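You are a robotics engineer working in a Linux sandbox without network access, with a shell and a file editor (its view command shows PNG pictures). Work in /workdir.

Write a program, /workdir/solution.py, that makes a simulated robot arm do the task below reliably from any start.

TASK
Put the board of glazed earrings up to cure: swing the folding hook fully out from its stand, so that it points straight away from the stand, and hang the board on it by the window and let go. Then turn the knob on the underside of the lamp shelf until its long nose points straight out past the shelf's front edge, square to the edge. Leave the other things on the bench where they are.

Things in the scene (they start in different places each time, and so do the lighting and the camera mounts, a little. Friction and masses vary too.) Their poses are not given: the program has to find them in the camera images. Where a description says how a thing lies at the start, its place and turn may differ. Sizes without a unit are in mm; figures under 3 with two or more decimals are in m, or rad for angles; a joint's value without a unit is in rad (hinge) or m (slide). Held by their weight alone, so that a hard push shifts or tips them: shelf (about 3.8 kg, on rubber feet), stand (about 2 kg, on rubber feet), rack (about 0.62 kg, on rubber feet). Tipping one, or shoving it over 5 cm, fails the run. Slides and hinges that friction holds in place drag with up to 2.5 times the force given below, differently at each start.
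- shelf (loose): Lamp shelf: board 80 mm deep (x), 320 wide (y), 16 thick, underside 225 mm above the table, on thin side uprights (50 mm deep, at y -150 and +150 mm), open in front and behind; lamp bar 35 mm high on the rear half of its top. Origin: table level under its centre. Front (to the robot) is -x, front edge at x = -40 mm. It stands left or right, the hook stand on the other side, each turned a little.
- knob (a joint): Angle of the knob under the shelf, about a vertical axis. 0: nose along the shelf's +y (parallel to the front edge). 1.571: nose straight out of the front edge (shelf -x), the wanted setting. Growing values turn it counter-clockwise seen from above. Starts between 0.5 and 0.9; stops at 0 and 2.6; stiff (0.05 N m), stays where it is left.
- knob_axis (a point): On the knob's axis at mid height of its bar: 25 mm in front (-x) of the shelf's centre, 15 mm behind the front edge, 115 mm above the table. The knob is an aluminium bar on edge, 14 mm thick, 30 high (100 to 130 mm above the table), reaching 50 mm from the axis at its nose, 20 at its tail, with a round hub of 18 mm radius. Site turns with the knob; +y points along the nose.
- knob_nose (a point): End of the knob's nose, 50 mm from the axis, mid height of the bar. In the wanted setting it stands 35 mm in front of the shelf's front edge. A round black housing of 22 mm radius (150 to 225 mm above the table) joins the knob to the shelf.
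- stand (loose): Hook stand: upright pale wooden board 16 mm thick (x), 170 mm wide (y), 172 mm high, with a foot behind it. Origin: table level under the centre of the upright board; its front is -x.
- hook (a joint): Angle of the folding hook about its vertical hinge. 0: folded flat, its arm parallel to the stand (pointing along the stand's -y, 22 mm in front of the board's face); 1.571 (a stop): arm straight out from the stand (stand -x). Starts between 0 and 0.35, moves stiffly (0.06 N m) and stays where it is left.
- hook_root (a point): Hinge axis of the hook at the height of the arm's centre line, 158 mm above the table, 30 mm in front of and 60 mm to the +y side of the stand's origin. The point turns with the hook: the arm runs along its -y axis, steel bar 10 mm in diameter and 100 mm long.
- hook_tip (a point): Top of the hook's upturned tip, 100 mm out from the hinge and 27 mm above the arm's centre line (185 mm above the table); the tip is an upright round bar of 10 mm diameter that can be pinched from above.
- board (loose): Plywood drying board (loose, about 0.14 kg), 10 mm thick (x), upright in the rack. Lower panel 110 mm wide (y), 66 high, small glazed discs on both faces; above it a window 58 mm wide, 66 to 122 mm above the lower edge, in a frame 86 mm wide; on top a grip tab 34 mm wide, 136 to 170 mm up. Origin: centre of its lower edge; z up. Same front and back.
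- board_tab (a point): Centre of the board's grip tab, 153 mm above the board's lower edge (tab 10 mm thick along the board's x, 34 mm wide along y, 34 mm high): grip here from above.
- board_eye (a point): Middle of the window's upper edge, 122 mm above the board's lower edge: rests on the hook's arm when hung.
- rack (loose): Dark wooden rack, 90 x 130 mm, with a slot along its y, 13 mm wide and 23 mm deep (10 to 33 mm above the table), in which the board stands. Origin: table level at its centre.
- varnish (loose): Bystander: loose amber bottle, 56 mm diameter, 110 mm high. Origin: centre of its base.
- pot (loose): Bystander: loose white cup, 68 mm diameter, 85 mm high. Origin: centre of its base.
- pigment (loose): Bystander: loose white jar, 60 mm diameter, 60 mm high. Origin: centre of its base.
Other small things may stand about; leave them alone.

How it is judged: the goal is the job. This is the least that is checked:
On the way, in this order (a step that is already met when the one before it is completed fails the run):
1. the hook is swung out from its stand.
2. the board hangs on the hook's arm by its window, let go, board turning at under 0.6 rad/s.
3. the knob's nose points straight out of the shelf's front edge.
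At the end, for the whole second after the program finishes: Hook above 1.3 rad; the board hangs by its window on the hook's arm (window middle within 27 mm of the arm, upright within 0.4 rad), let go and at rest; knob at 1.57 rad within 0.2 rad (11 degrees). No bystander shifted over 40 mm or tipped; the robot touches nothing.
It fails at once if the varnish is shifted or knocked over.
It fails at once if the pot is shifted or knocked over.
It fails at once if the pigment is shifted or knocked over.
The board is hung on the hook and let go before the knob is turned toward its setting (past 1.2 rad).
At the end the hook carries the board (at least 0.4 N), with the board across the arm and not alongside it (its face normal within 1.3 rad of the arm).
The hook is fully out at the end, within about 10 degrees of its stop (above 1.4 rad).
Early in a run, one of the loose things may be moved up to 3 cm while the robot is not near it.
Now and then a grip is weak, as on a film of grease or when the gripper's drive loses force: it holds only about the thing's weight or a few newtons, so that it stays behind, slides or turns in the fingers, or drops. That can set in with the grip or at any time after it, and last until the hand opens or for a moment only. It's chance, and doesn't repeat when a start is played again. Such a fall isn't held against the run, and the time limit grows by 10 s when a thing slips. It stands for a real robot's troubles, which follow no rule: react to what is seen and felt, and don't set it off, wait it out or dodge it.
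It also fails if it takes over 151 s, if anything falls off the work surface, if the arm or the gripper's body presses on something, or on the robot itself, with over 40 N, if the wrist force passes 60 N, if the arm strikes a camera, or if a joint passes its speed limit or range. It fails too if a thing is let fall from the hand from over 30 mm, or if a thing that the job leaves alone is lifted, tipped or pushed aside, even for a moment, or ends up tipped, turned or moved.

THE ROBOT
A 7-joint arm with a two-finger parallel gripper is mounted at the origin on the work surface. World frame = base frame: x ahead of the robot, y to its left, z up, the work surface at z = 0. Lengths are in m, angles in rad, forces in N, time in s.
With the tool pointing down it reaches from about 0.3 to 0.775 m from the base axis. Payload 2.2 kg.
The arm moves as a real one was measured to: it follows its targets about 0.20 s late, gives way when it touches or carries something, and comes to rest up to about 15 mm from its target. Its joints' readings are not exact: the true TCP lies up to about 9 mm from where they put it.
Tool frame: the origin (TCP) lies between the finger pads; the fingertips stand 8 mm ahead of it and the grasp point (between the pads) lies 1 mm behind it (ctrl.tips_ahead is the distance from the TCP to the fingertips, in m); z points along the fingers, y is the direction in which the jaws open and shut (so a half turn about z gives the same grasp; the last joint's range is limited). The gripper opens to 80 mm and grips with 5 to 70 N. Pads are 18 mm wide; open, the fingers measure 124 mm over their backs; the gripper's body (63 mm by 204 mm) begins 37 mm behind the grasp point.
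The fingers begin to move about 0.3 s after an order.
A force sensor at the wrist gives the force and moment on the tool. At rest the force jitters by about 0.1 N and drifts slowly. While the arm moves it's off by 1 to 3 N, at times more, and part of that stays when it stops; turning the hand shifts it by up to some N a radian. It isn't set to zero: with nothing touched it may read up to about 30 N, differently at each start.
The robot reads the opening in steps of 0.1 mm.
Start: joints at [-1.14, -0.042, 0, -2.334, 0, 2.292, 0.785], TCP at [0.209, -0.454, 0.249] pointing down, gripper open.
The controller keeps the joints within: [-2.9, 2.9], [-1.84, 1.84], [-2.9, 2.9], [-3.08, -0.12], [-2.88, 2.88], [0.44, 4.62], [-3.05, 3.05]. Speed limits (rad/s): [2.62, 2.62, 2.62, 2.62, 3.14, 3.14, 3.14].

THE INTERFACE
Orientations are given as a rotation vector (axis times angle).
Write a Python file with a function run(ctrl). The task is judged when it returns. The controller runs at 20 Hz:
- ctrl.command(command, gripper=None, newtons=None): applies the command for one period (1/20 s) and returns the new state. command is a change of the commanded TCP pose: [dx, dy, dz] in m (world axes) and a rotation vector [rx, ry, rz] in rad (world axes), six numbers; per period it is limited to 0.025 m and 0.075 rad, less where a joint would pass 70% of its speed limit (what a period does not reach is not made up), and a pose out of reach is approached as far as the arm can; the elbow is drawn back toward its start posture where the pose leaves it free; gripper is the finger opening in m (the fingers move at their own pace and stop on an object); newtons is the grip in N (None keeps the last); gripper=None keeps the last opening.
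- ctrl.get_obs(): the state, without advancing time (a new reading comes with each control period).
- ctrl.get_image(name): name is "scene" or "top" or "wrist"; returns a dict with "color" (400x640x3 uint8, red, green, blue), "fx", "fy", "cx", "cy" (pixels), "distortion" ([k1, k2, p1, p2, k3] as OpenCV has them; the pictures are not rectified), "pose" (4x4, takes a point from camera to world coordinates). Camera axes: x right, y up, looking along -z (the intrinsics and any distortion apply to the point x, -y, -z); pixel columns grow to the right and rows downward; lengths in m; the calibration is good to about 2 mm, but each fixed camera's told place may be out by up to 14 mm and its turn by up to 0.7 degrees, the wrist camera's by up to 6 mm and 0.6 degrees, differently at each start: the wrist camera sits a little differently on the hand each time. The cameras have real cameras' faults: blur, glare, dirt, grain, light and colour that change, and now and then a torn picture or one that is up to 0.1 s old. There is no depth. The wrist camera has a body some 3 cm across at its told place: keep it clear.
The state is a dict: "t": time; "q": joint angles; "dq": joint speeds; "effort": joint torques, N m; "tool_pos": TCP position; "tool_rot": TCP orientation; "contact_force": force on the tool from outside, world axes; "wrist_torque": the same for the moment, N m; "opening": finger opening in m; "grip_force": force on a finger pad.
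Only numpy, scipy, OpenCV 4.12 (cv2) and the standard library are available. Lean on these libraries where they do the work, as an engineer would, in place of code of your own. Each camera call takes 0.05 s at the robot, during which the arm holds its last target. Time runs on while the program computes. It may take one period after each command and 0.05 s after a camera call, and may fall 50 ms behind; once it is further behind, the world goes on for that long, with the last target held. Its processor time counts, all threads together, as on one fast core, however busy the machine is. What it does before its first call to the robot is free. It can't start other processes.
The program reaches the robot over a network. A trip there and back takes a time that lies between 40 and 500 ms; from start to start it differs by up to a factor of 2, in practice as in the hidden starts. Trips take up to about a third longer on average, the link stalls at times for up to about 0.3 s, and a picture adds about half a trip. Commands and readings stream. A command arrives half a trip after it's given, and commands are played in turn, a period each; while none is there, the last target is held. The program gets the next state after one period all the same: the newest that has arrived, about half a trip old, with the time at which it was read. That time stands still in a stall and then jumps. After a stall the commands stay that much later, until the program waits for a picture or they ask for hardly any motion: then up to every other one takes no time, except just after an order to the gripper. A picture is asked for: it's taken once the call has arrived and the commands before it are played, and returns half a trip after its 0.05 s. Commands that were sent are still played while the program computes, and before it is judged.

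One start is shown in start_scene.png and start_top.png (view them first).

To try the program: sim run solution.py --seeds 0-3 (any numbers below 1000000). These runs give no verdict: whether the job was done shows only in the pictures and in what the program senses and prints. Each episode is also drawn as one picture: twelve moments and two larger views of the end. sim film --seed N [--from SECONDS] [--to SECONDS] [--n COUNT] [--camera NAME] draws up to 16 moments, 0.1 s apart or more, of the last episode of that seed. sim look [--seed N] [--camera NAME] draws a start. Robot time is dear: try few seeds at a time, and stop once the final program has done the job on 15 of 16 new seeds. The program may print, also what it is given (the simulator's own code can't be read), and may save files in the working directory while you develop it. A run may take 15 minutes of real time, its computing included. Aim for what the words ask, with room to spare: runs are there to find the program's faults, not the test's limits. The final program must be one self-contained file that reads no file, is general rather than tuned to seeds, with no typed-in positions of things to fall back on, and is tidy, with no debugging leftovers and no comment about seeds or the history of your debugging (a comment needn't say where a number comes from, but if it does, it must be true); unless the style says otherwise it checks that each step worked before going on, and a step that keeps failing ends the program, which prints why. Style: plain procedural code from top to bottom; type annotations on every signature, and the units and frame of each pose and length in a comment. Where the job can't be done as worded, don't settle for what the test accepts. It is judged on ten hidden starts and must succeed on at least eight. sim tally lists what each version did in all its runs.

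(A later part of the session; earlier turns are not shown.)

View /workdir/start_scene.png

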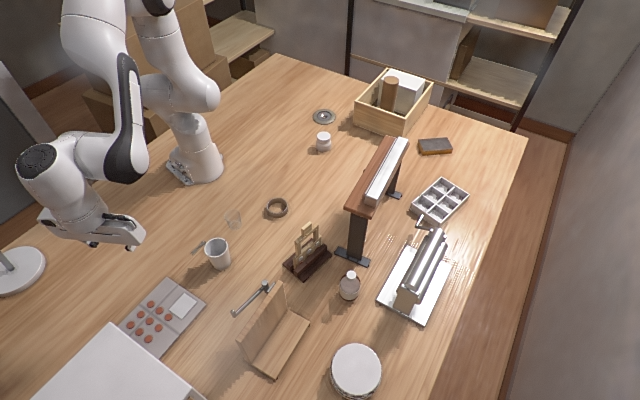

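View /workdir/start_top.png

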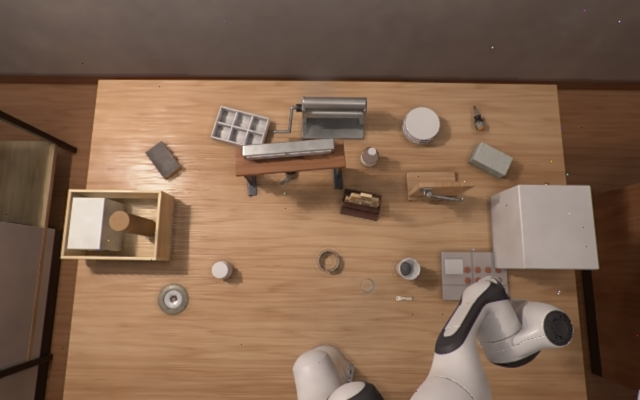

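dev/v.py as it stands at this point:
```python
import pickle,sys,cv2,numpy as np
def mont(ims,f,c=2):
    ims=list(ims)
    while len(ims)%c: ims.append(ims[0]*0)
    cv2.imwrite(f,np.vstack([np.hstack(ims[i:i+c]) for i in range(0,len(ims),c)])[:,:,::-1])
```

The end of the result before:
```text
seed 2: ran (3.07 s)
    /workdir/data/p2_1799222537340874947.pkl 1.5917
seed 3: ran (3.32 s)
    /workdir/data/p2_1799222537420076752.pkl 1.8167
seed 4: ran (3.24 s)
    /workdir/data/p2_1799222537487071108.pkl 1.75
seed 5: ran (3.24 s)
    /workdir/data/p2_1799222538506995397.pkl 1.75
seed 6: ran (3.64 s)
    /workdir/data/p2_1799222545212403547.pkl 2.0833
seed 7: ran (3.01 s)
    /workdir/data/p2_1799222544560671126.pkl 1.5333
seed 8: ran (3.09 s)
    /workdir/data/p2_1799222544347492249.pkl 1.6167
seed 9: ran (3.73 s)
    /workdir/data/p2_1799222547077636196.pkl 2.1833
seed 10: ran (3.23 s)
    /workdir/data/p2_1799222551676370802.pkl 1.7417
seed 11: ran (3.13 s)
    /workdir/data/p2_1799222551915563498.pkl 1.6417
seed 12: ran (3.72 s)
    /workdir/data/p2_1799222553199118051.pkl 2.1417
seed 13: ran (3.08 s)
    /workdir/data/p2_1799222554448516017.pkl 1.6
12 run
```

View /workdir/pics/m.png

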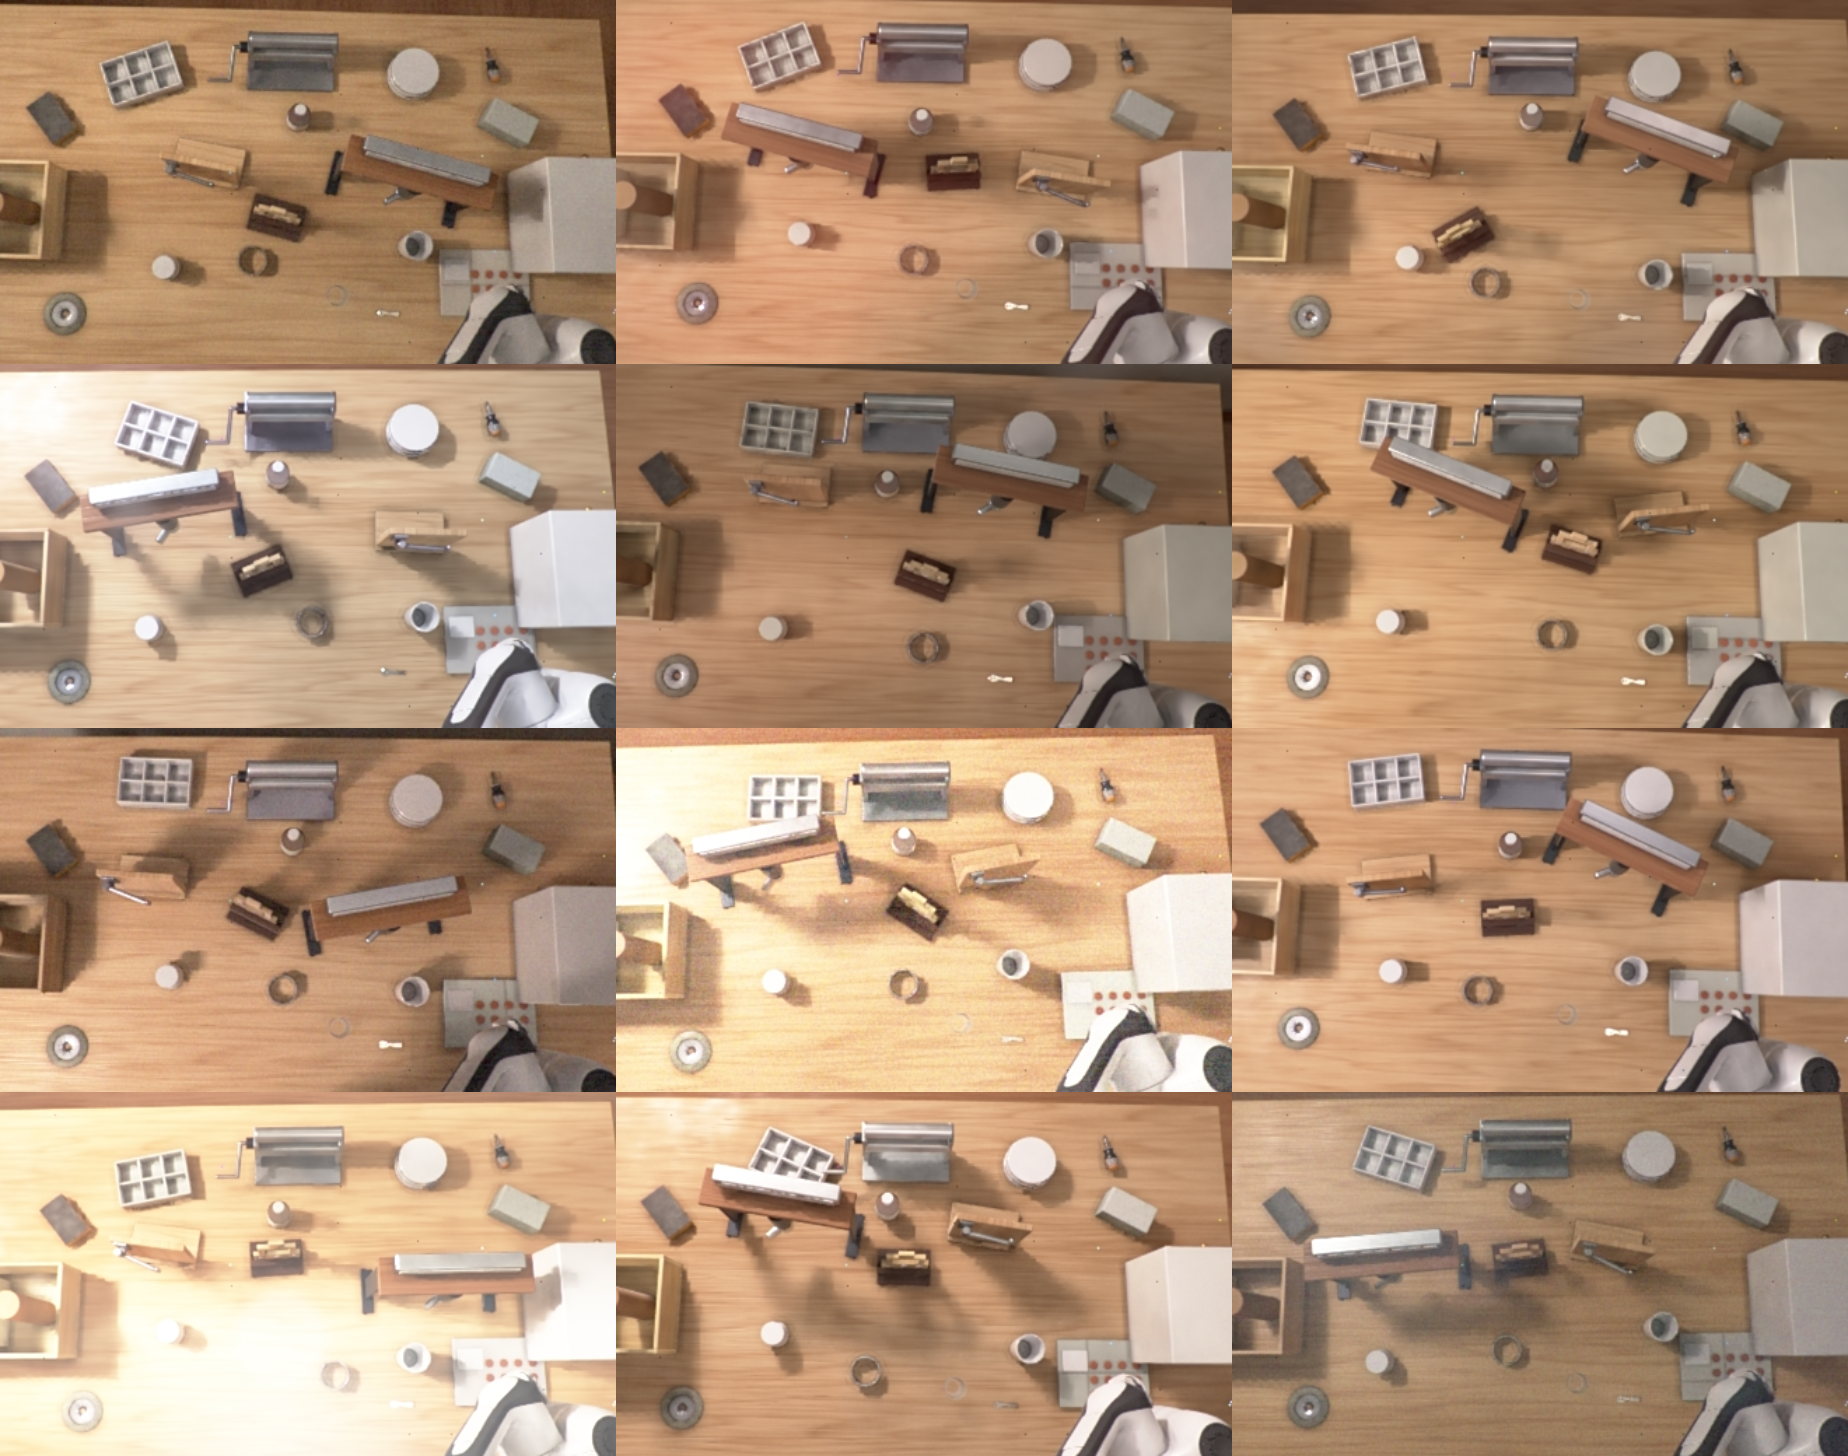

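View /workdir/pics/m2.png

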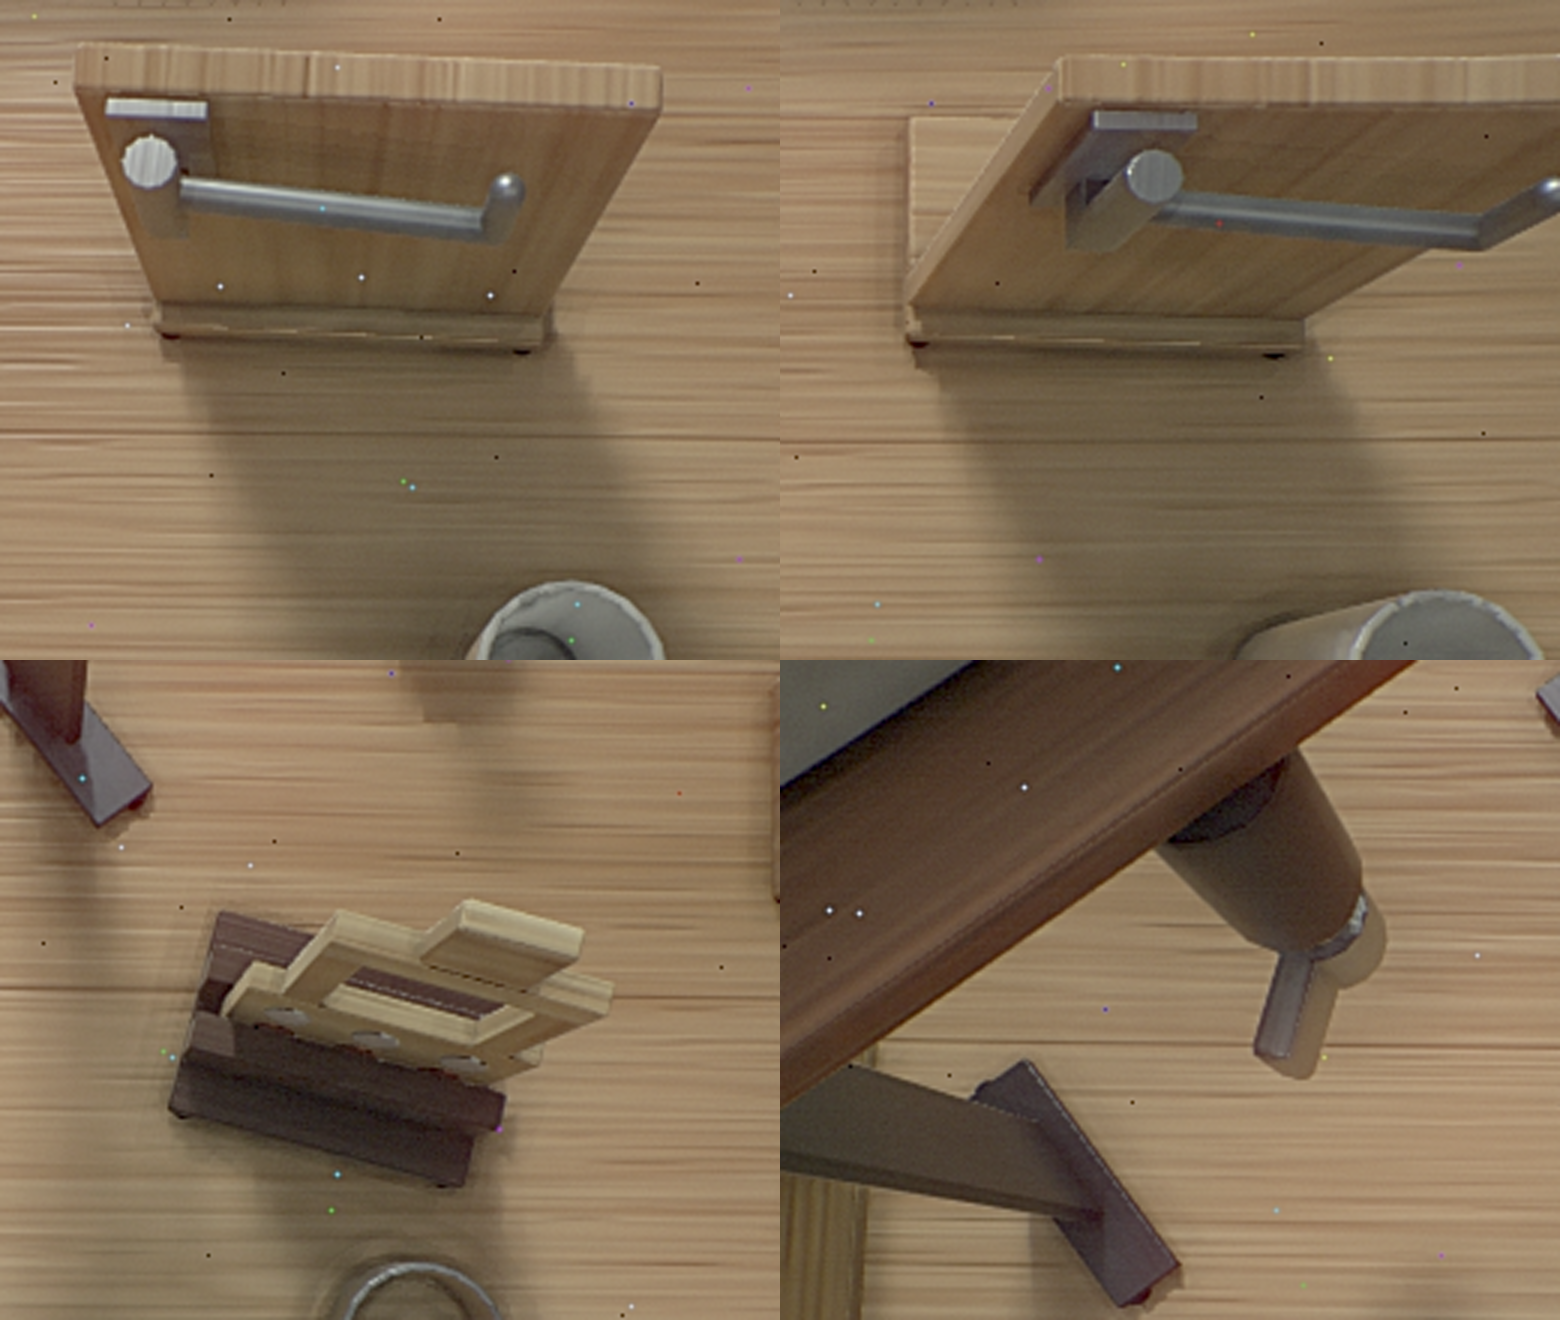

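```bash
cd /workdir; cat > dev/kin.py <<'E'
import numpy as np
DH=[(0,.333,0),(0,0,-np.pi/2),(0,.316,np.pi/2),(.0825,0,np.pi/2),(-.0825,.384,-np.pi/2),(0,0,np.pi/2),(.088,0,np.pi/2)]
def fk(q,L=.2104):
    T=np.eye(4);Ts=[]
    for (a,d,al),t in zip(DH,q):
        c,s,ca,sa=np.cos(t),np.sin(t),np.cos(al),np.sin(al)
        T=T@np.array([[c,-s,0,a],[s*ca,c*ca,-sa,-d*sa],[s*sa,c*sa,ca,d*ca],[0,0,0,1]]);Ts.append(T)
    c=np.sqrt(.5)
    return T@np.array([[c,c,0,0],[-c,c,0,0],[0,0,1,L],[0,0,0,1]]),Ts
E
python3 -c "
import sys;sys.path.insert(0,'dev')
from v import *
from kin import *
import glob
from scipy.spatial.transform import Rotation as R
np.set_printoptions(precision=4,suppress=True,linewidth=150)
D=[pickle.load(open(f,'rb')) for f in sorted(glob.glob('data/p2*'))]
for d in D:
  n,im,ob=d[2]
  T=np.eye(4);T[:3,:3]=R.from_rotvec(ob['tool_rot']).as_matrix();T[:3,3]=ob['tool_pos']
  X=np.linalg.inv(T)@im['pose'];print(X[:3,3],R.from_matrix(X[:3,:3]).as_rotvec(),im['fx'],im['cx'],ob['opening'],fk(ob['q'])[0][:3,3]-T[:3,3])
mont([cv2.resize((255*(np.hstack([d[2][1]['color'][290:,90:260],d[2][1]['color'][290:,430:600]])/255.)**.6).astype('uint8'),None,fx=2.5,fy=2.5,interpolation=cv2.INTER_CUBIC) for d in D],'pics/m.png',2)
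"
```

View /workdir/pics/m.png

```text
[ 0.0799 -0.0116 -0.0841] [2.0156 2.0155 0.3842] 363.56666666666666 319.5 0.08046 [-0.      0.      0.0008]
[ 0.0799 -0.0116 -0.0841] [2.0156 2.0155 0.3842] 363.56666666666666 319.5 0.08046 [-0.      0.      0.0008]
[ 0.0799 -0.0116 -0.0841] [2.0156 2.0155 0.3842] 363.56666666666666 319.5 0.08046 [-0.      0.      0.0008]
[ 0.0799 -0.0116 -0.0841] [2.0156 2.0155 0.3842] 363.56666666666666 319.5 0.08046 [-0.      0.      0.0008]
[ 0.0799 -0.0116 -0.0841] [2.0156 2.0155 0.3842] 363.56666666666666 319.5 0.08046 [-0.      0.      0.0008]
[ 0.0799 -0.0116 -0.0841] [2.0156 2.0155 0.3842] 363.56666666666666 319.5 0.08046 [-0.      0.      0.0008]
[ 0.0799 -0.0116 -0.0841] [2.0156 2.0155 0.3842] 363.56666666666666 319.5 0.08046 [-0.      0.      0.0008]
[ 0.0799 -0.0116 -0.0841] [2.0156 2.0155 0.3842] 363.56666666666666 319.5 0.08046 [-0.      0.      0.0008]
[ 0.0799 -0.0116 -0.0841] [2.0156 2.0155 0.3842] 363.56666666666666 319.5 0.08046 [-0.      0.      0.0008]
[ 0.0799 -0.0116 -0.0841] [2.0156 2.0155 0.3842] 363.56666666666666 319.5 0.08046 [-0.      0.      0.0008]
[ 0.0799 -0.0116 -0.0841] [2.0156 2.0155 0.3842] 363.56666666666666 319.5 0.08046 [-0.      0.      0.0008]
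[ 0.0799 -0.0116 -0.0841] [2.0156 2.0155 0.3842] 363.56666666666666 319.5 0.08046 [-0.      0.      0.0008]
```

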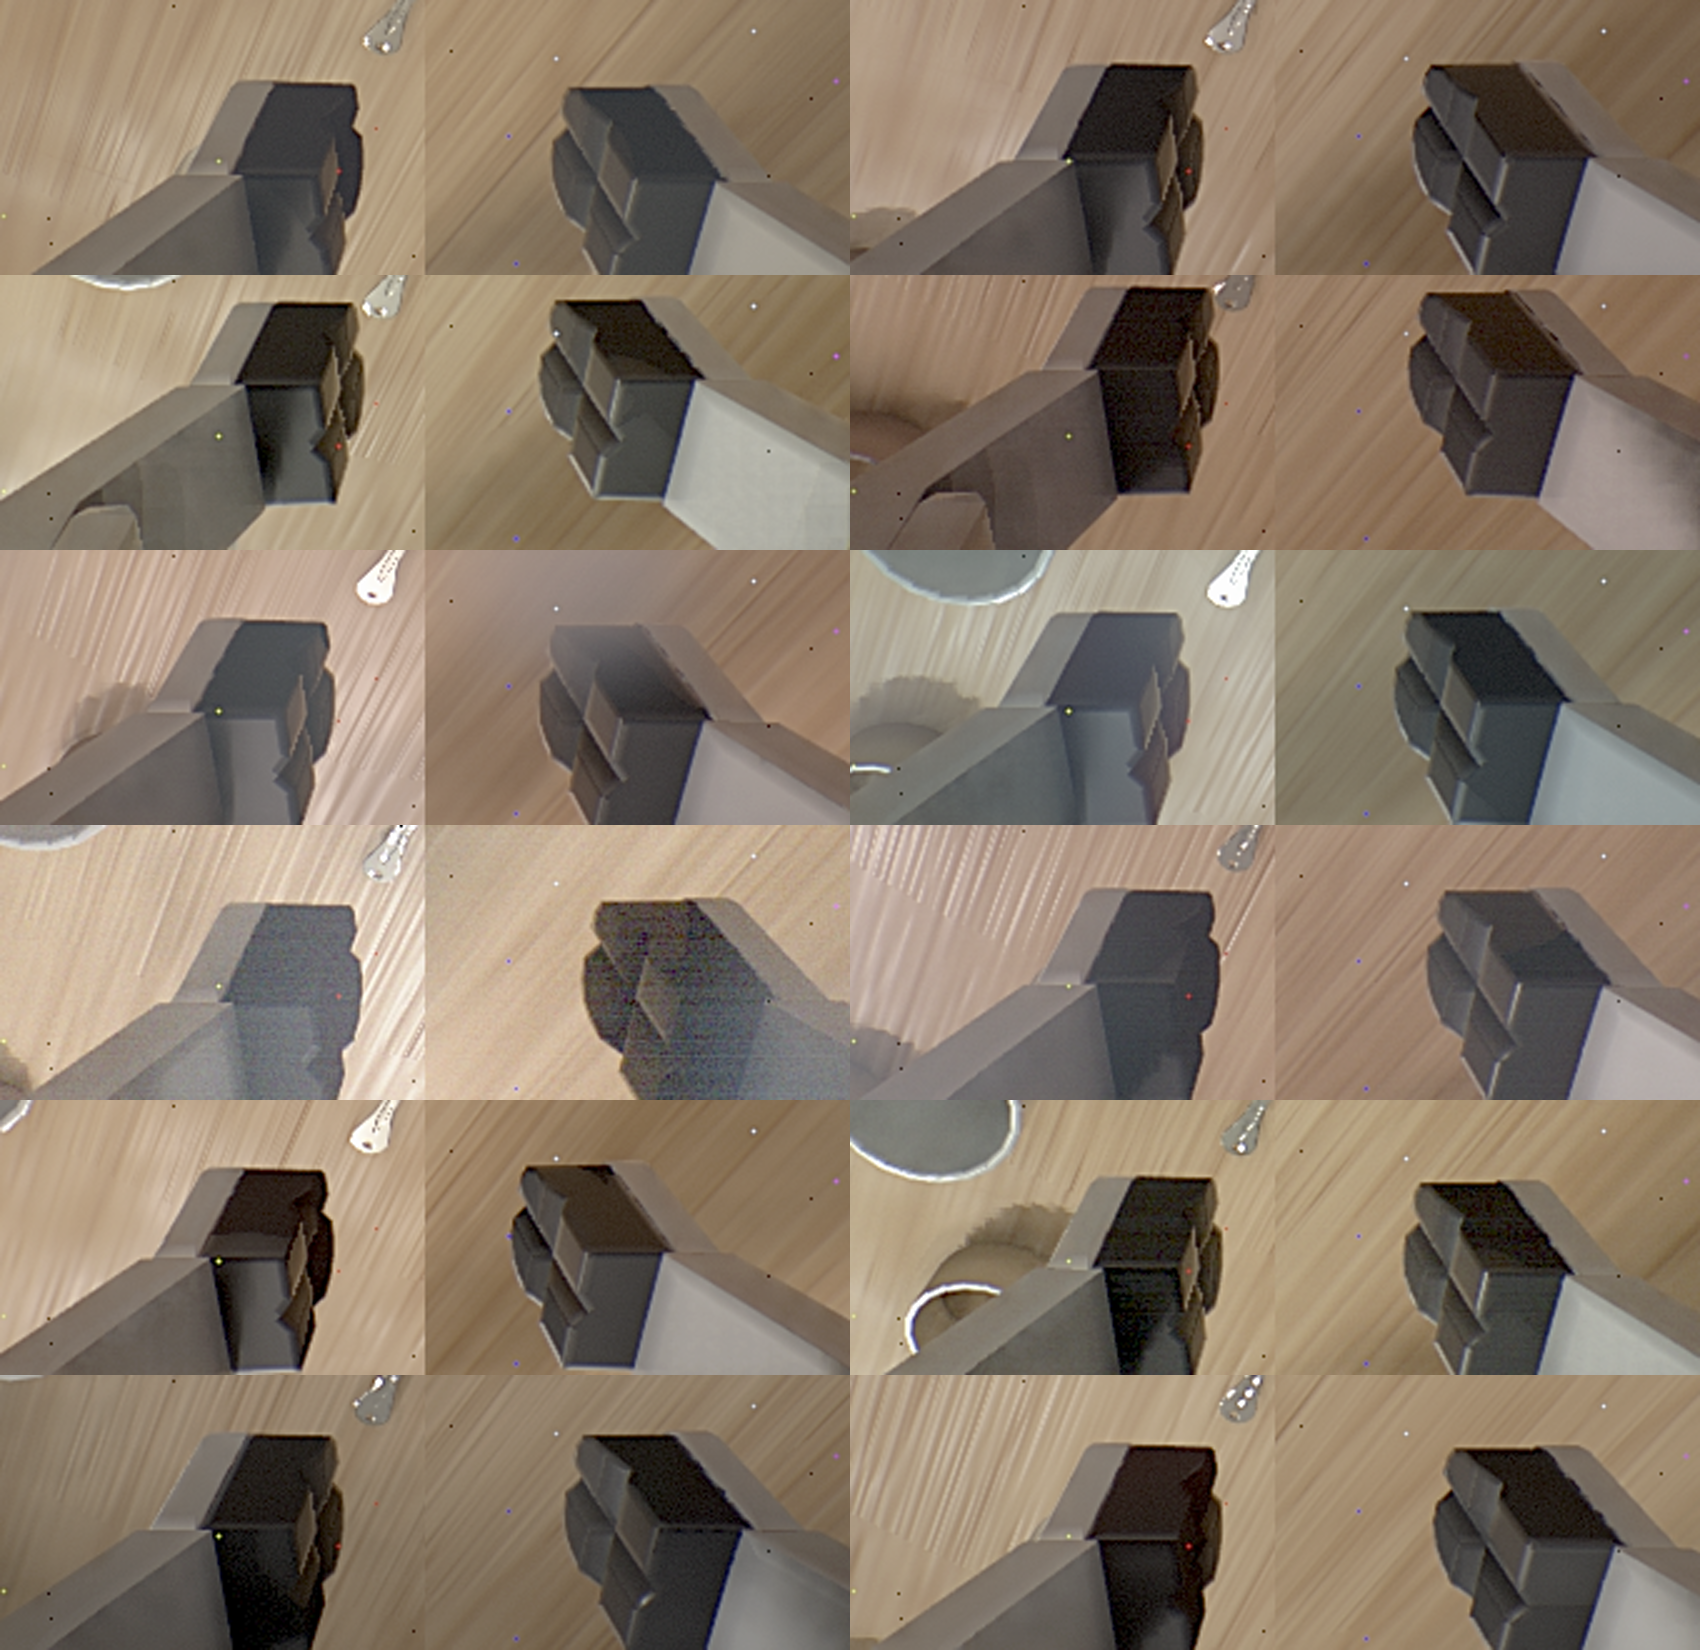

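```bash
cd /workdir; cat > dev/vision.py <<'E'
from typing import Any, Callable, NamedTuple

import cv2
import numpy as np
from scipy.optimize import least_squares
from scipy.spatial.transform import Rotation

cv2.setNumThreads(1)
Array = np.ndarray
MM = 0.001

# ---------------------------------------------------------------- geometry


def frame(position: Any = (0, 0, 0), yaw: float = 0.0, pitch: float = 0.0, roll: float = 0.0) -> Array:
    """Pose from a position (m, parent frame) and z-y-x Euler angles (rad)."""
    pose = np.eye(4)
    pose[:3, :3] = Rotation.from_euler("ZYX", [yaw, pitch, roll]).as_matrix()
    pose[:3, 3] = position
    return pose


def apply(pose: Array, points: Any) -> Array:
    """Points (m) given in the frame `pose`, expressed in its parent frame."""
    return np.asarray(points) @ pose[:3, :3].T + pose[:3, 3]


# ---------------------------------------------------------------- shapes


class Part(NamedTuple):
    """Rigid solids; mm, in the part's own frame."""
    boxes: list  # (x0, x1, y0, y1, z0, z1)
    rods: list  # (one end, other end, radius)


class Model(NamedTuple):
    """A thing: its body and, maybe, a part that turns about a vertical hinge."""
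    body: Part
    hinged: Part = Part([], [])
    hinge: tuple = (0, 0, 0)  # mm, body frame
    sense: int = 1  # +1: the joint turns counter-clockwise seen from above


SHELF = Model(
    body=Part([(-40, 40, -160, 160, 225, 241), (2, 38, -130, 130, 241, 276),
               (-25, 25, -155, -145, 10, 225), (-25, 25, 145, 155, 10, 225),
               (-60, 60, -165, -135, 2, 10), (-60, 60, 135, 165, 2, 10)],
              [((-25, 0, 150), (-25, 0, 225), 22)]),
    hinged=Part([(-7, 7, -20, 50, 100, 130)], [((0, 0, 100), (0, 0, 130), 18)]),
    hinge=(-25, 0, 0))
STAND = Model(
    body=Part([(-8, 8, -85, 85, 14, 172), (-20, 90, -85, 85, 2, 14), (-13, -8, 45, 75, 120, 170)],
              [((-30, 60, 125), (-30, 60, 170), 8)]),
    hinged=Part([], [((0, -8, 158), (0, -100, 158), 5), ((0, -100, 158), (0, -100, 183), 5)]),
    hinge=(-30, 60, 0), sense=-1)
BOARD_BOXES = [(-5, 5, -55, 55, 0, 66), (-5, 5, -43, -29, 66, 122), (-5, 5, 29, 43, 66, 122),
               (-5, 5, -43, 43, 122, 136), (-5, 5, -17, 17, 136, 170)]
BOARD = Model(Part(BOARD_BOXES, []))
RACK_BOXES = [(-45, 45, -65, 65, -8, 0), (-22, -6.5, -65, 65, 0, 23), (6.5, 22, -65, 65, 0, 23)]
RACKED_BOARD = Model(Part(BOARD_BOXES + RACK_BOXES, []))

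# A thing's state: position (m) and roll, pitch, yaw (rad) in the world, then its joint (rad).
X, Y, Z, ROLL, PITCH, YAW, JOINT = range(7)


def body_pose(state: Array) -> Array:
    """World pose of a thing's body."""
    return frame(state[:3], state[YAW], state[PITCH], state[ROLL])


def part_poses(model: Model, state: Array) -> list[Array]:
    """World poses of a thing's body and of its hinged part."""
    body = body_pose(state)
    return [body, body @ frame(np.array(model.hinge) * MM, model.sense * state[JOINT])]


def part_edges(part: Part, eye: Array) -> list[tuple[Array, Array]]:
    """Line segments that a part shows to an eye; all in m, part frame."""
    edges = []
    for box in part.boxes:
        bounds = np.reshape(box, (3, 2)) * MM
        for along, a, b in ((0, 1, 2), (1, 0, 2), (2, 0, 1)):
            for i, j in ((0, 0), (0, 1), (1, 0), (1, 1)):
                ends = np.empty((2, 3))
                ends[:, along], ends[:, a], ends[:, b] = bounds[along], bounds[a, i], bounds[b, j]
                edges.append((ends[0], ends[1]))
    for start, end, radius in part.rods:
        start, end, radius = np.array(start) * MM, np.array(end) * MM, radius * MM
        axis = (end - start) / np.linalg.norm(end - start)
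        side = np.cross(axis, eye - start)
        side *= radius / np.linalg.norm(side)
        edges += [(start + side, end + side), (start - side, end - side)]
        if radius > 6 * MM:
            turn = np.linspace(0, 2 * np.pi, 13)[:, None]
            ring = 1.03 * (np.cos(turn) * side + np.sin(turn) * np.cross(axis, side))
            edges += [(centre + a, centre + b) for centre in (start, end) for a, b in zip(ring, ring[1:])]
    return edges


def hidden_by(part: Part, eye: Array, points: Array) -> Array:
    """Which points a part hides from an eye; all in m, part frame."""
    rays = points - eye
    hidden = np.zeros(len(points), bool)
    for box in part.boxes:
        bounds = (np.reshape(box, (3, 2)) + [0.2, -0.2]) * MM
        crossings = (bounds - eye[:, None]) / (rays[:, :, None] + 1e-12)
        near, far = crossings.min(2).max(1), crossings.max(2).min(1)
        hidden |= (near < far) & (near < 1) & (far > 0)
    for start, end, radius in part.rods:
        axis = (np.array(end) - start) * MM
        offset = eye - np.array(start) * MM
        ray_along, eye_along = rays @ axis / (axis @ axis), offset @ axis / (axis @ axis)
        ray_across, eye_across = rays - np.outer(ray_along, axis), offset - eye_along * axis
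        ends = (np.array([[0.01], [0.99]]) - eye_along) / (ray_along + 1e-12)
        near, far = np.maximum(ends.min(0), 0), np.minimum(ends.max(0), 1)
        closest = np.clip(-(ray_across @ eye_across) / (ray_across ** 2).sum(1), near, far)
        miss = np.linalg.norm(eye_across + closest[:, None] * ray_across, axis=1)
        hidden |= (near < far) & (miss < 0.9 * radius * MM)
    return hidden


def sample_edges(edges: list, spacing: float) -> tuple[Array, Array]:
    """Points about `spacing` (m) apart along segments, and their unit tangents."""
    starts, ends = np.array(edges).reshape(-1, 2, 3).transpose(1, 0, 2)
    lengths = np.linalg.norm(ends - starts, axis=1)
    counts = np.maximum(1, np.round(lengths / spacing)).astype(int)
    edge = np.repeat(np.arange(len(counts)), counts)
    share = (np.arange(len(edge)) - (np.cumsum(counts) - counts)[edge] + 0.5) / counts[edge]
    return starts[edge] + share[:, None] * (ends - starts)[edge], ((ends - starts) / lengths[:, None])[edge]


# ---------------------------------------------------------------- pictures

DIRECTIONS = 12


class View(NamedTuple):
    """A rectified picture, reduced to its edges."""
    pose: Array  # camera (x right, y down, z ahead) in the world
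    matrix: Array  # camera matrix, pixels
    edges: Array  # [direction of the normal, row, column], strength 0 to 1
    screens: list  # (Part, world pose) of what stands in the way


def make_view(picture: dict) -> View:
    """Rectify a picture and find colour edges that stand out from the wood grain about them."""
    matrix = np.array([[picture["fx"], 0, picture["cx"]], [0, picture["fy"], picture["cy"]], [0, 0, 1]])
    maps = cv2.initUndistortRectifyMap(matrix, np.array(picture["distortion"]), None, matrix,
                                       picture["color"].shape[1::-1], cv2.CV_32FC1)
    colour = cv2.remap(cv2.medianBlur(picture["color"], 3), *maps, cv2.INTER_LINEAR,
                       borderMode=cv2.BORDER_REPLICATE)
    opponents = np.float32([[0.33, 0.33, 0.33], [1.5, 0, -1.5], [-1, 2, -1]])
    colour = cv2.transform(np.log(colour.astype(np.float32) + 20), opponents)
    slope_x = cv2.Sobel(colour, cv2.CV_32F, 1, 0, scale=0.125)
    slope_y = cv2.Sobel(colour, cv2.CV_32F, 0, 1, scale=0.125)
    rows, columns = np.mgrid[-3:4, -3:4]
    edges = []
    for angle in np.arange(DIRECTIONS) * np.pi / DIRECTIONS:
        c, s = np.cos(angle), np.sin(angle)
        streak = np.exp(-((c * columns + s * rows) / 0.7) ** 2 - ((c * rows - s * columns) / 3.0) ** 2)
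        streak[streak < 0.1] = 0
        slope = cv2.filter2D(cv2.addWeighted(slope_x, c, slope_y, s, 0), -1, streak / streak.sum())
        edges.append(cv2.sqrt(cv2.transform(slope * slope, np.ones((1, 3), np.float32))))
    for k, across in enumerate(np.roll(edges, DIRECTIONS // 2, axis=0)):
        strength = np.maximum(edges[k] - across, 0)
        edges[k] = strength / (strength + 2 * cv2.blur(strength, (21, 21)) + 0.008)
    return View(picture["pose"] @ np.diag([1.0, -1, -1, 1]), matrix, np.array(edges), [])


def project(view: View, points: Array) -> Array:
    """Pixels (column, row) of world points (m)."""
    local = (points - view.pose[:3, 3]) @ view.pose[:3, :3] @ view.matrix.T
    return local[..., :2] / np.maximum(local[..., 2:], 1e-3)


def edge_normals(view: View, points: Array, tangents: Array) -> tuple[Array, Array]:
    """Unit normals in the picture of edges through world points, and their direction indices."""
    along = project(view, points + MM * tangents) - project(view, points)
    angle = np.arctan2(along[:, 0], -along[:, 1])
    return np.c_[np.cos(angle), np.sin(angle)], np.round(angle / np.pi * DIRECTIONS).astype(int) % DIRECTIONS


def edge_strength(edges: Array, pixels: Array, directions: Array) -> Array:
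    """Edge strength at pixels [edge point, trial, 2]; 0 outside the picture."""
    height, width = edges.shape[1:]
    columns, rows = pixels[..., 0].astype(np.float32), pixels[..., 1].astype(np.float32)
    columns[(rows < 1) | (rows > height - 2)] = -9
    return cv2.remap(edges.reshape(-1, width), columns, rows + np.float32(directions[:, None] * height),
                     cv2.INTER_LINEAR)


def outline(model: Model, state: Array, view: View, spacing: float) -> tuple[Array, Array, Array]:
    """A thing's unhidden edge points and tangents (m, world), and which lie on its hinged part."""
    eye = view.pose[:3, 3]
    parts = list(zip((model.body, model.hinged), part_poses(model, state)))
    points, tangents, hinged = [], [], []
    for index, (part, pose) in enumerate(parts):
        local, along = sample_edges(part_edges(part, apply(np.linalg.inv(pose), eye)), spacing / (1 + index))
        points.append(apply(pose, local))
        tangents.append(along @ pose[:3, :3].T)
        hinged.append(np.full(len(local), index == 1))
    points, tangents, hinged = np.vstack(points), np.vstack(tangents), np.hstack(hinged)
    seen = np.ones(len(points), bool)
    for part, pose in parts + view.screens:
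        inverse = np.linalg.inv(pose)
        seen &= ~hidden_by(part, apply(inverse, eye), apply(inverse, points))
    return points[seen], tangents[seen], hinged[seen]


def in_picture(view: View, points: Array) -> Array:
    """Which world points (m) fall inside the picture."""
    pixels = project(view, points)
    return ((pixels > 4) & (pixels < np.array(view.edges.shape[:0:-1]) - 5)).all(1)


def widen(view: View, pixels: int) -> View:
    """The view with its edges spread out, so that a coarse search doesn't step over them."""
    size = 2 * pixels + 1
    spread = [cv2.blur(cv2.dilate(layer, np.ones((size, size), np.uint8)), (3, 3)) for layer in view.edges]
    return view._replace(edges=np.array(spread))


def shift_scores(model: Model, state: Array, view: View, shifts: Array, spacing: float) -> Array:
    """Mean edge strength along a thing's outline for each trial shift (m, world)."""
    points, tangents, _ = outline(model, state, view, spacing)
    directions = edge_normals(view, points, tangents)[1]
    to_pixels = view.pose[:3, :3] @ view.matrix.T
    base, moved = np.float32((points - view.pose[:3, 3]) @ to_pixels), np.float32(shifts @ to_pixels)
    depth = np.maximum(base[:, 2:] + moved[:, 2], 1e-3)
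    pixels = np.stack([(base[:, k:k + 1] + moved[:, k]) / depth for k in (0, 1)], -1)
    return edge_strength(view.edges, pixels, directions).mean(0)


def grid(*axes: Any) -> Array:
    """All combinations of the given coordinates, one in each row."""
    return np.stack(np.meshgrid(*axes, indexing="ij"), -1).reshape(-1, len(axes))


def span(reach: float, step: float) -> Array:
    """Values from -reach to reach, about `step` apart."""
    return np.linspace(-reach, reach, 2 * round(reach / step) + 1)


def match_edges(view: View, points: Array, tangents: Array, reach: float) -> tuple[Array, Array, Array]:
    """For world edge points: the best edge pixel within `reach` pixels, the normal, and a weight."""
    normals, directions = edge_normals(view, points, tangents)
    pixels, steps = project(view, points), span(reach, 0.25)
    strength = edge_strength(view.edges, pixels[:, None] + steps[:, None] * normals[:, None], directions)
    strength = cv2.GaussianBlur(strength, (9, 1), 2, borderType=cv2.BORDER_REPLICATE)
    best = (strength * (1 - 0.3 * (steps / reach) ** 2)).argmax(1)
    weight = strength[np.arange(len(best)), best] * in_picture(view, points)
    return pixels + steps[best, None] * normals, normals, weight


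def refine(model: Model, start: Array, views: list[View], slack: Array, spacing: float = 4 * MM) -> Array:
    """Fit a thing's state to the edges; `slack` is how far each entry may plausibly be off."""
    def state_of(change: Array) -> Array:
        return start + change * slack

    def residuals(change: Array) -> Array:
        body, arm = part_poses(model, state_of(change))
        errors = [change]
        for view, local, hinged, pixels, normals, weight in matches:
            world = np.where(hinged[:, None], apply(arm, local), apply(body, local))
            errors.append(weight * ((project(view, world) - pixels) * normals).sum(1))
        return np.hstack(errors)

    change = np.zeros(7)
    for reach in (6, 5, 4, 3, 2.5, 2):
        matches = []
        body, arm = map(np.linalg.inv, part_poses(model, state_of(change)))
        for view in views:
            points, tangents, hinged = outline(model, state_of(change), view, spacing)
            local = np.where(hinged[:, None], apply(arm, points), apply(body, points))
            matches.append((view, local, hinged, *match_edges(view, points, tangents, reach)))
        change = least_squares(residuals, change, loss="soft_l1", f_scale=0.5, max_nfev=5).x
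    return state_of(change)
E
cat > dev/t1.py <<'E'
import sys;sys.path.insert(0,'dev')
from v import *
from vision import *
import glob,time
from scipy.ndimage import maximum_filter
np.set_printoptions(precision=3,suppress=True,linewidth=150)
def draw(pic,view,items,sc=2,gam=.8):
    im=cv2.undistort(pic['color'],view.matrix,np.array(pic['distortion']))
    im=cv2.resize((255*(im/255.)**gam).astype('uint8'),None,fx=sc,fy=sc,interpolation=cv2.INTER_CUBIC)
    for m,s in items:
        p,_,h=outline(m,s,view,.004)
        for u,hh in zip((project(view,p)+.5)*sc-.5,h):
            if abs(u).max()<5000: cv2.circle(im,tuple(np.round(u).astype(int)),1,(255,0,255) if hh else (0,255,0),-1)
    return im
def coarse(model,views,z,joints):
    xs,ys,yaws=np.arange(.34,.80,.006),np.arange(-.42,.42,.006),span(.8,.07)
    tot=[]
    for v in views:
        v=widen(v,1);S=np.zeros((len(yaws),len(xs),len(ys)))
        for k,yaw in enumerate(yaws):
          for half in np.array_split(np.arange(len(ys)),3):
            c=np.array([xs.mean(),ys[half].mean(),z]);sh=grid(xs,ys[half],[z])-c
            S[k][:,half]=shift_scores(model,np.r_[c,0,0,yaw,joints],v,sh,.014).reshape(len(xs),-1)
        tot.append(S)
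    S=tot[0]+maximum_filter(tot[1],(1,9,9))
    k,i,j=np.unravel_index(S.argmax(),S.shape)
    S2=S.copy();S2[:,max(0,i-8):i+9,max(0,j-8):j+9]=0
    return np.r_[xs[i],ys[j],z,0,0,yaws[k],joints],S.max(),S2.max()
if __name__=='__main__':
  D=[pickle.load(open(glob.glob('data/p1*')[0],'rb'))[0]]+[pickle.load(open(f,'rb')) for f in sorted(glob.glob('data/p2*'))]
  ims=[];res=[]
  for d in D:
    t=time.process_time();V=[make_view(d[1][1]),make_view(d[0][1])];t1=time.process_time()-t;it=[]
    for m,z,j in((SHELF,0,.7),(STAND,0,.17),(RACKED_BOARD,.01,0)):
        s,a,b=coarse(m,V,z,j);it.append((m,s));print(s[[0,1,5]],round(a,2),round(b,2),end=' | ')
    print(round(t1,2),round(time.process_time()-t,2));res.append([s for m,s in it])
    ims.append(draw(d[1][1],V[0],it)[200:520,340:1040])
  mont(ims,'pics/m.png',3);pickle.dump(res,open('data/coarse.pkl','wb'))
E
python3 dev/t1.py
```

View /workdir/pics/m.png

```text
[0.502 0.342 0.655] 1.22 0.84 | [ 0.508 -0.168  0.   ] 1.07 0.84 | [ 0.442  0.102 -0.291] 1.04 0.86 | 0.1 4.59
[ 0.538 -0.282 -0.218] 1.14 0.8 | [ 0.568  0.192 -0.218] 1.06 0.89 | [ 0.466  0.012 -0.291] 1.01 0.86 | 0.08 4.58
[ 0.574  0.228 -0.218] 1.19 0.83 | [ 0.514 -0.36  -0.145] 1.12 0.87 | [ 0.55  -0.114  0.073] 1.07 0.86 | 0.07 4.68
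[ 0.592 -0.282 -0.364] 1.15 0.77 | [ 0.58   0.312 -0.145] 1.08 0.85 | [0.4   0.138 0.582] 1.01 0.87 | 0.07 4.36
[0.592 0.252 0.145] 1.17 0.81 | [ 0.532 -0.312  0.   ] 1.04 0.88 | [0.472 0.054 0.436] 1.12 0.9 | 0.08 4.35
[ 0.652 -0.24  -0.145] 1.12 0.77 | [ 0.658  0.246 -0.073] 1.07 0.86 | [ 0.472 -0.084 -0.364] 1.13 0.87 | 0.06 4.45
[ 0.634  0.162 -0.364] 1.15 0.82 | [ 0.598 -0.312  0.145] 1.07 0.87 | [ 0.538 -0.114 -0.291] 1.07 0.86 | 0.09 4.51
[ 0.514 -0.222  0.218] 1.18 0.85 | [ 0.586  0.318 -0.073] 1.08 0.9 | [ 0.532  0.054 -0.436] 1.09 0.88 | 0.07 4.04
[0.658 0.294 0.218] 1.19 0.91 | [ 0.634 -0.228  0.218] 1.07 0.92 | [ 0.556 -0.036 -0.582] 1.08 0.9 | 0.07 4.67
[ 0.622 -0.24  -0.436] 1.14 0.82 | [0.562 0.282 0.145] 1.06 0.86 | [0.496 0.018 0.073] 1.01 0.87 | 0.08 4.37
[ 0.49  -0.336  0.   ] 1.11 0.77 | [ 0.58   0.324 -0.145] 1.05 0.88 | [0.568 0.036 0.073] 1.07 0.9 | 0.08 4.69
[ 0.664  0.258 -0.145] 1.13 0.87 | [ 0.634 -0.204 -0.145] 1.03 0.86 | [ 0.562 -0.006  0.073] 1.04 0.86 | 0.08 4.28
[0.556 0.294 0.073] 1.16 0.9 | [ 0.586 -0.21  -0.218] 1.12 0.87 | [0.586 0.006 0.145] 1.02 0.89 | 0.06 4.58
```

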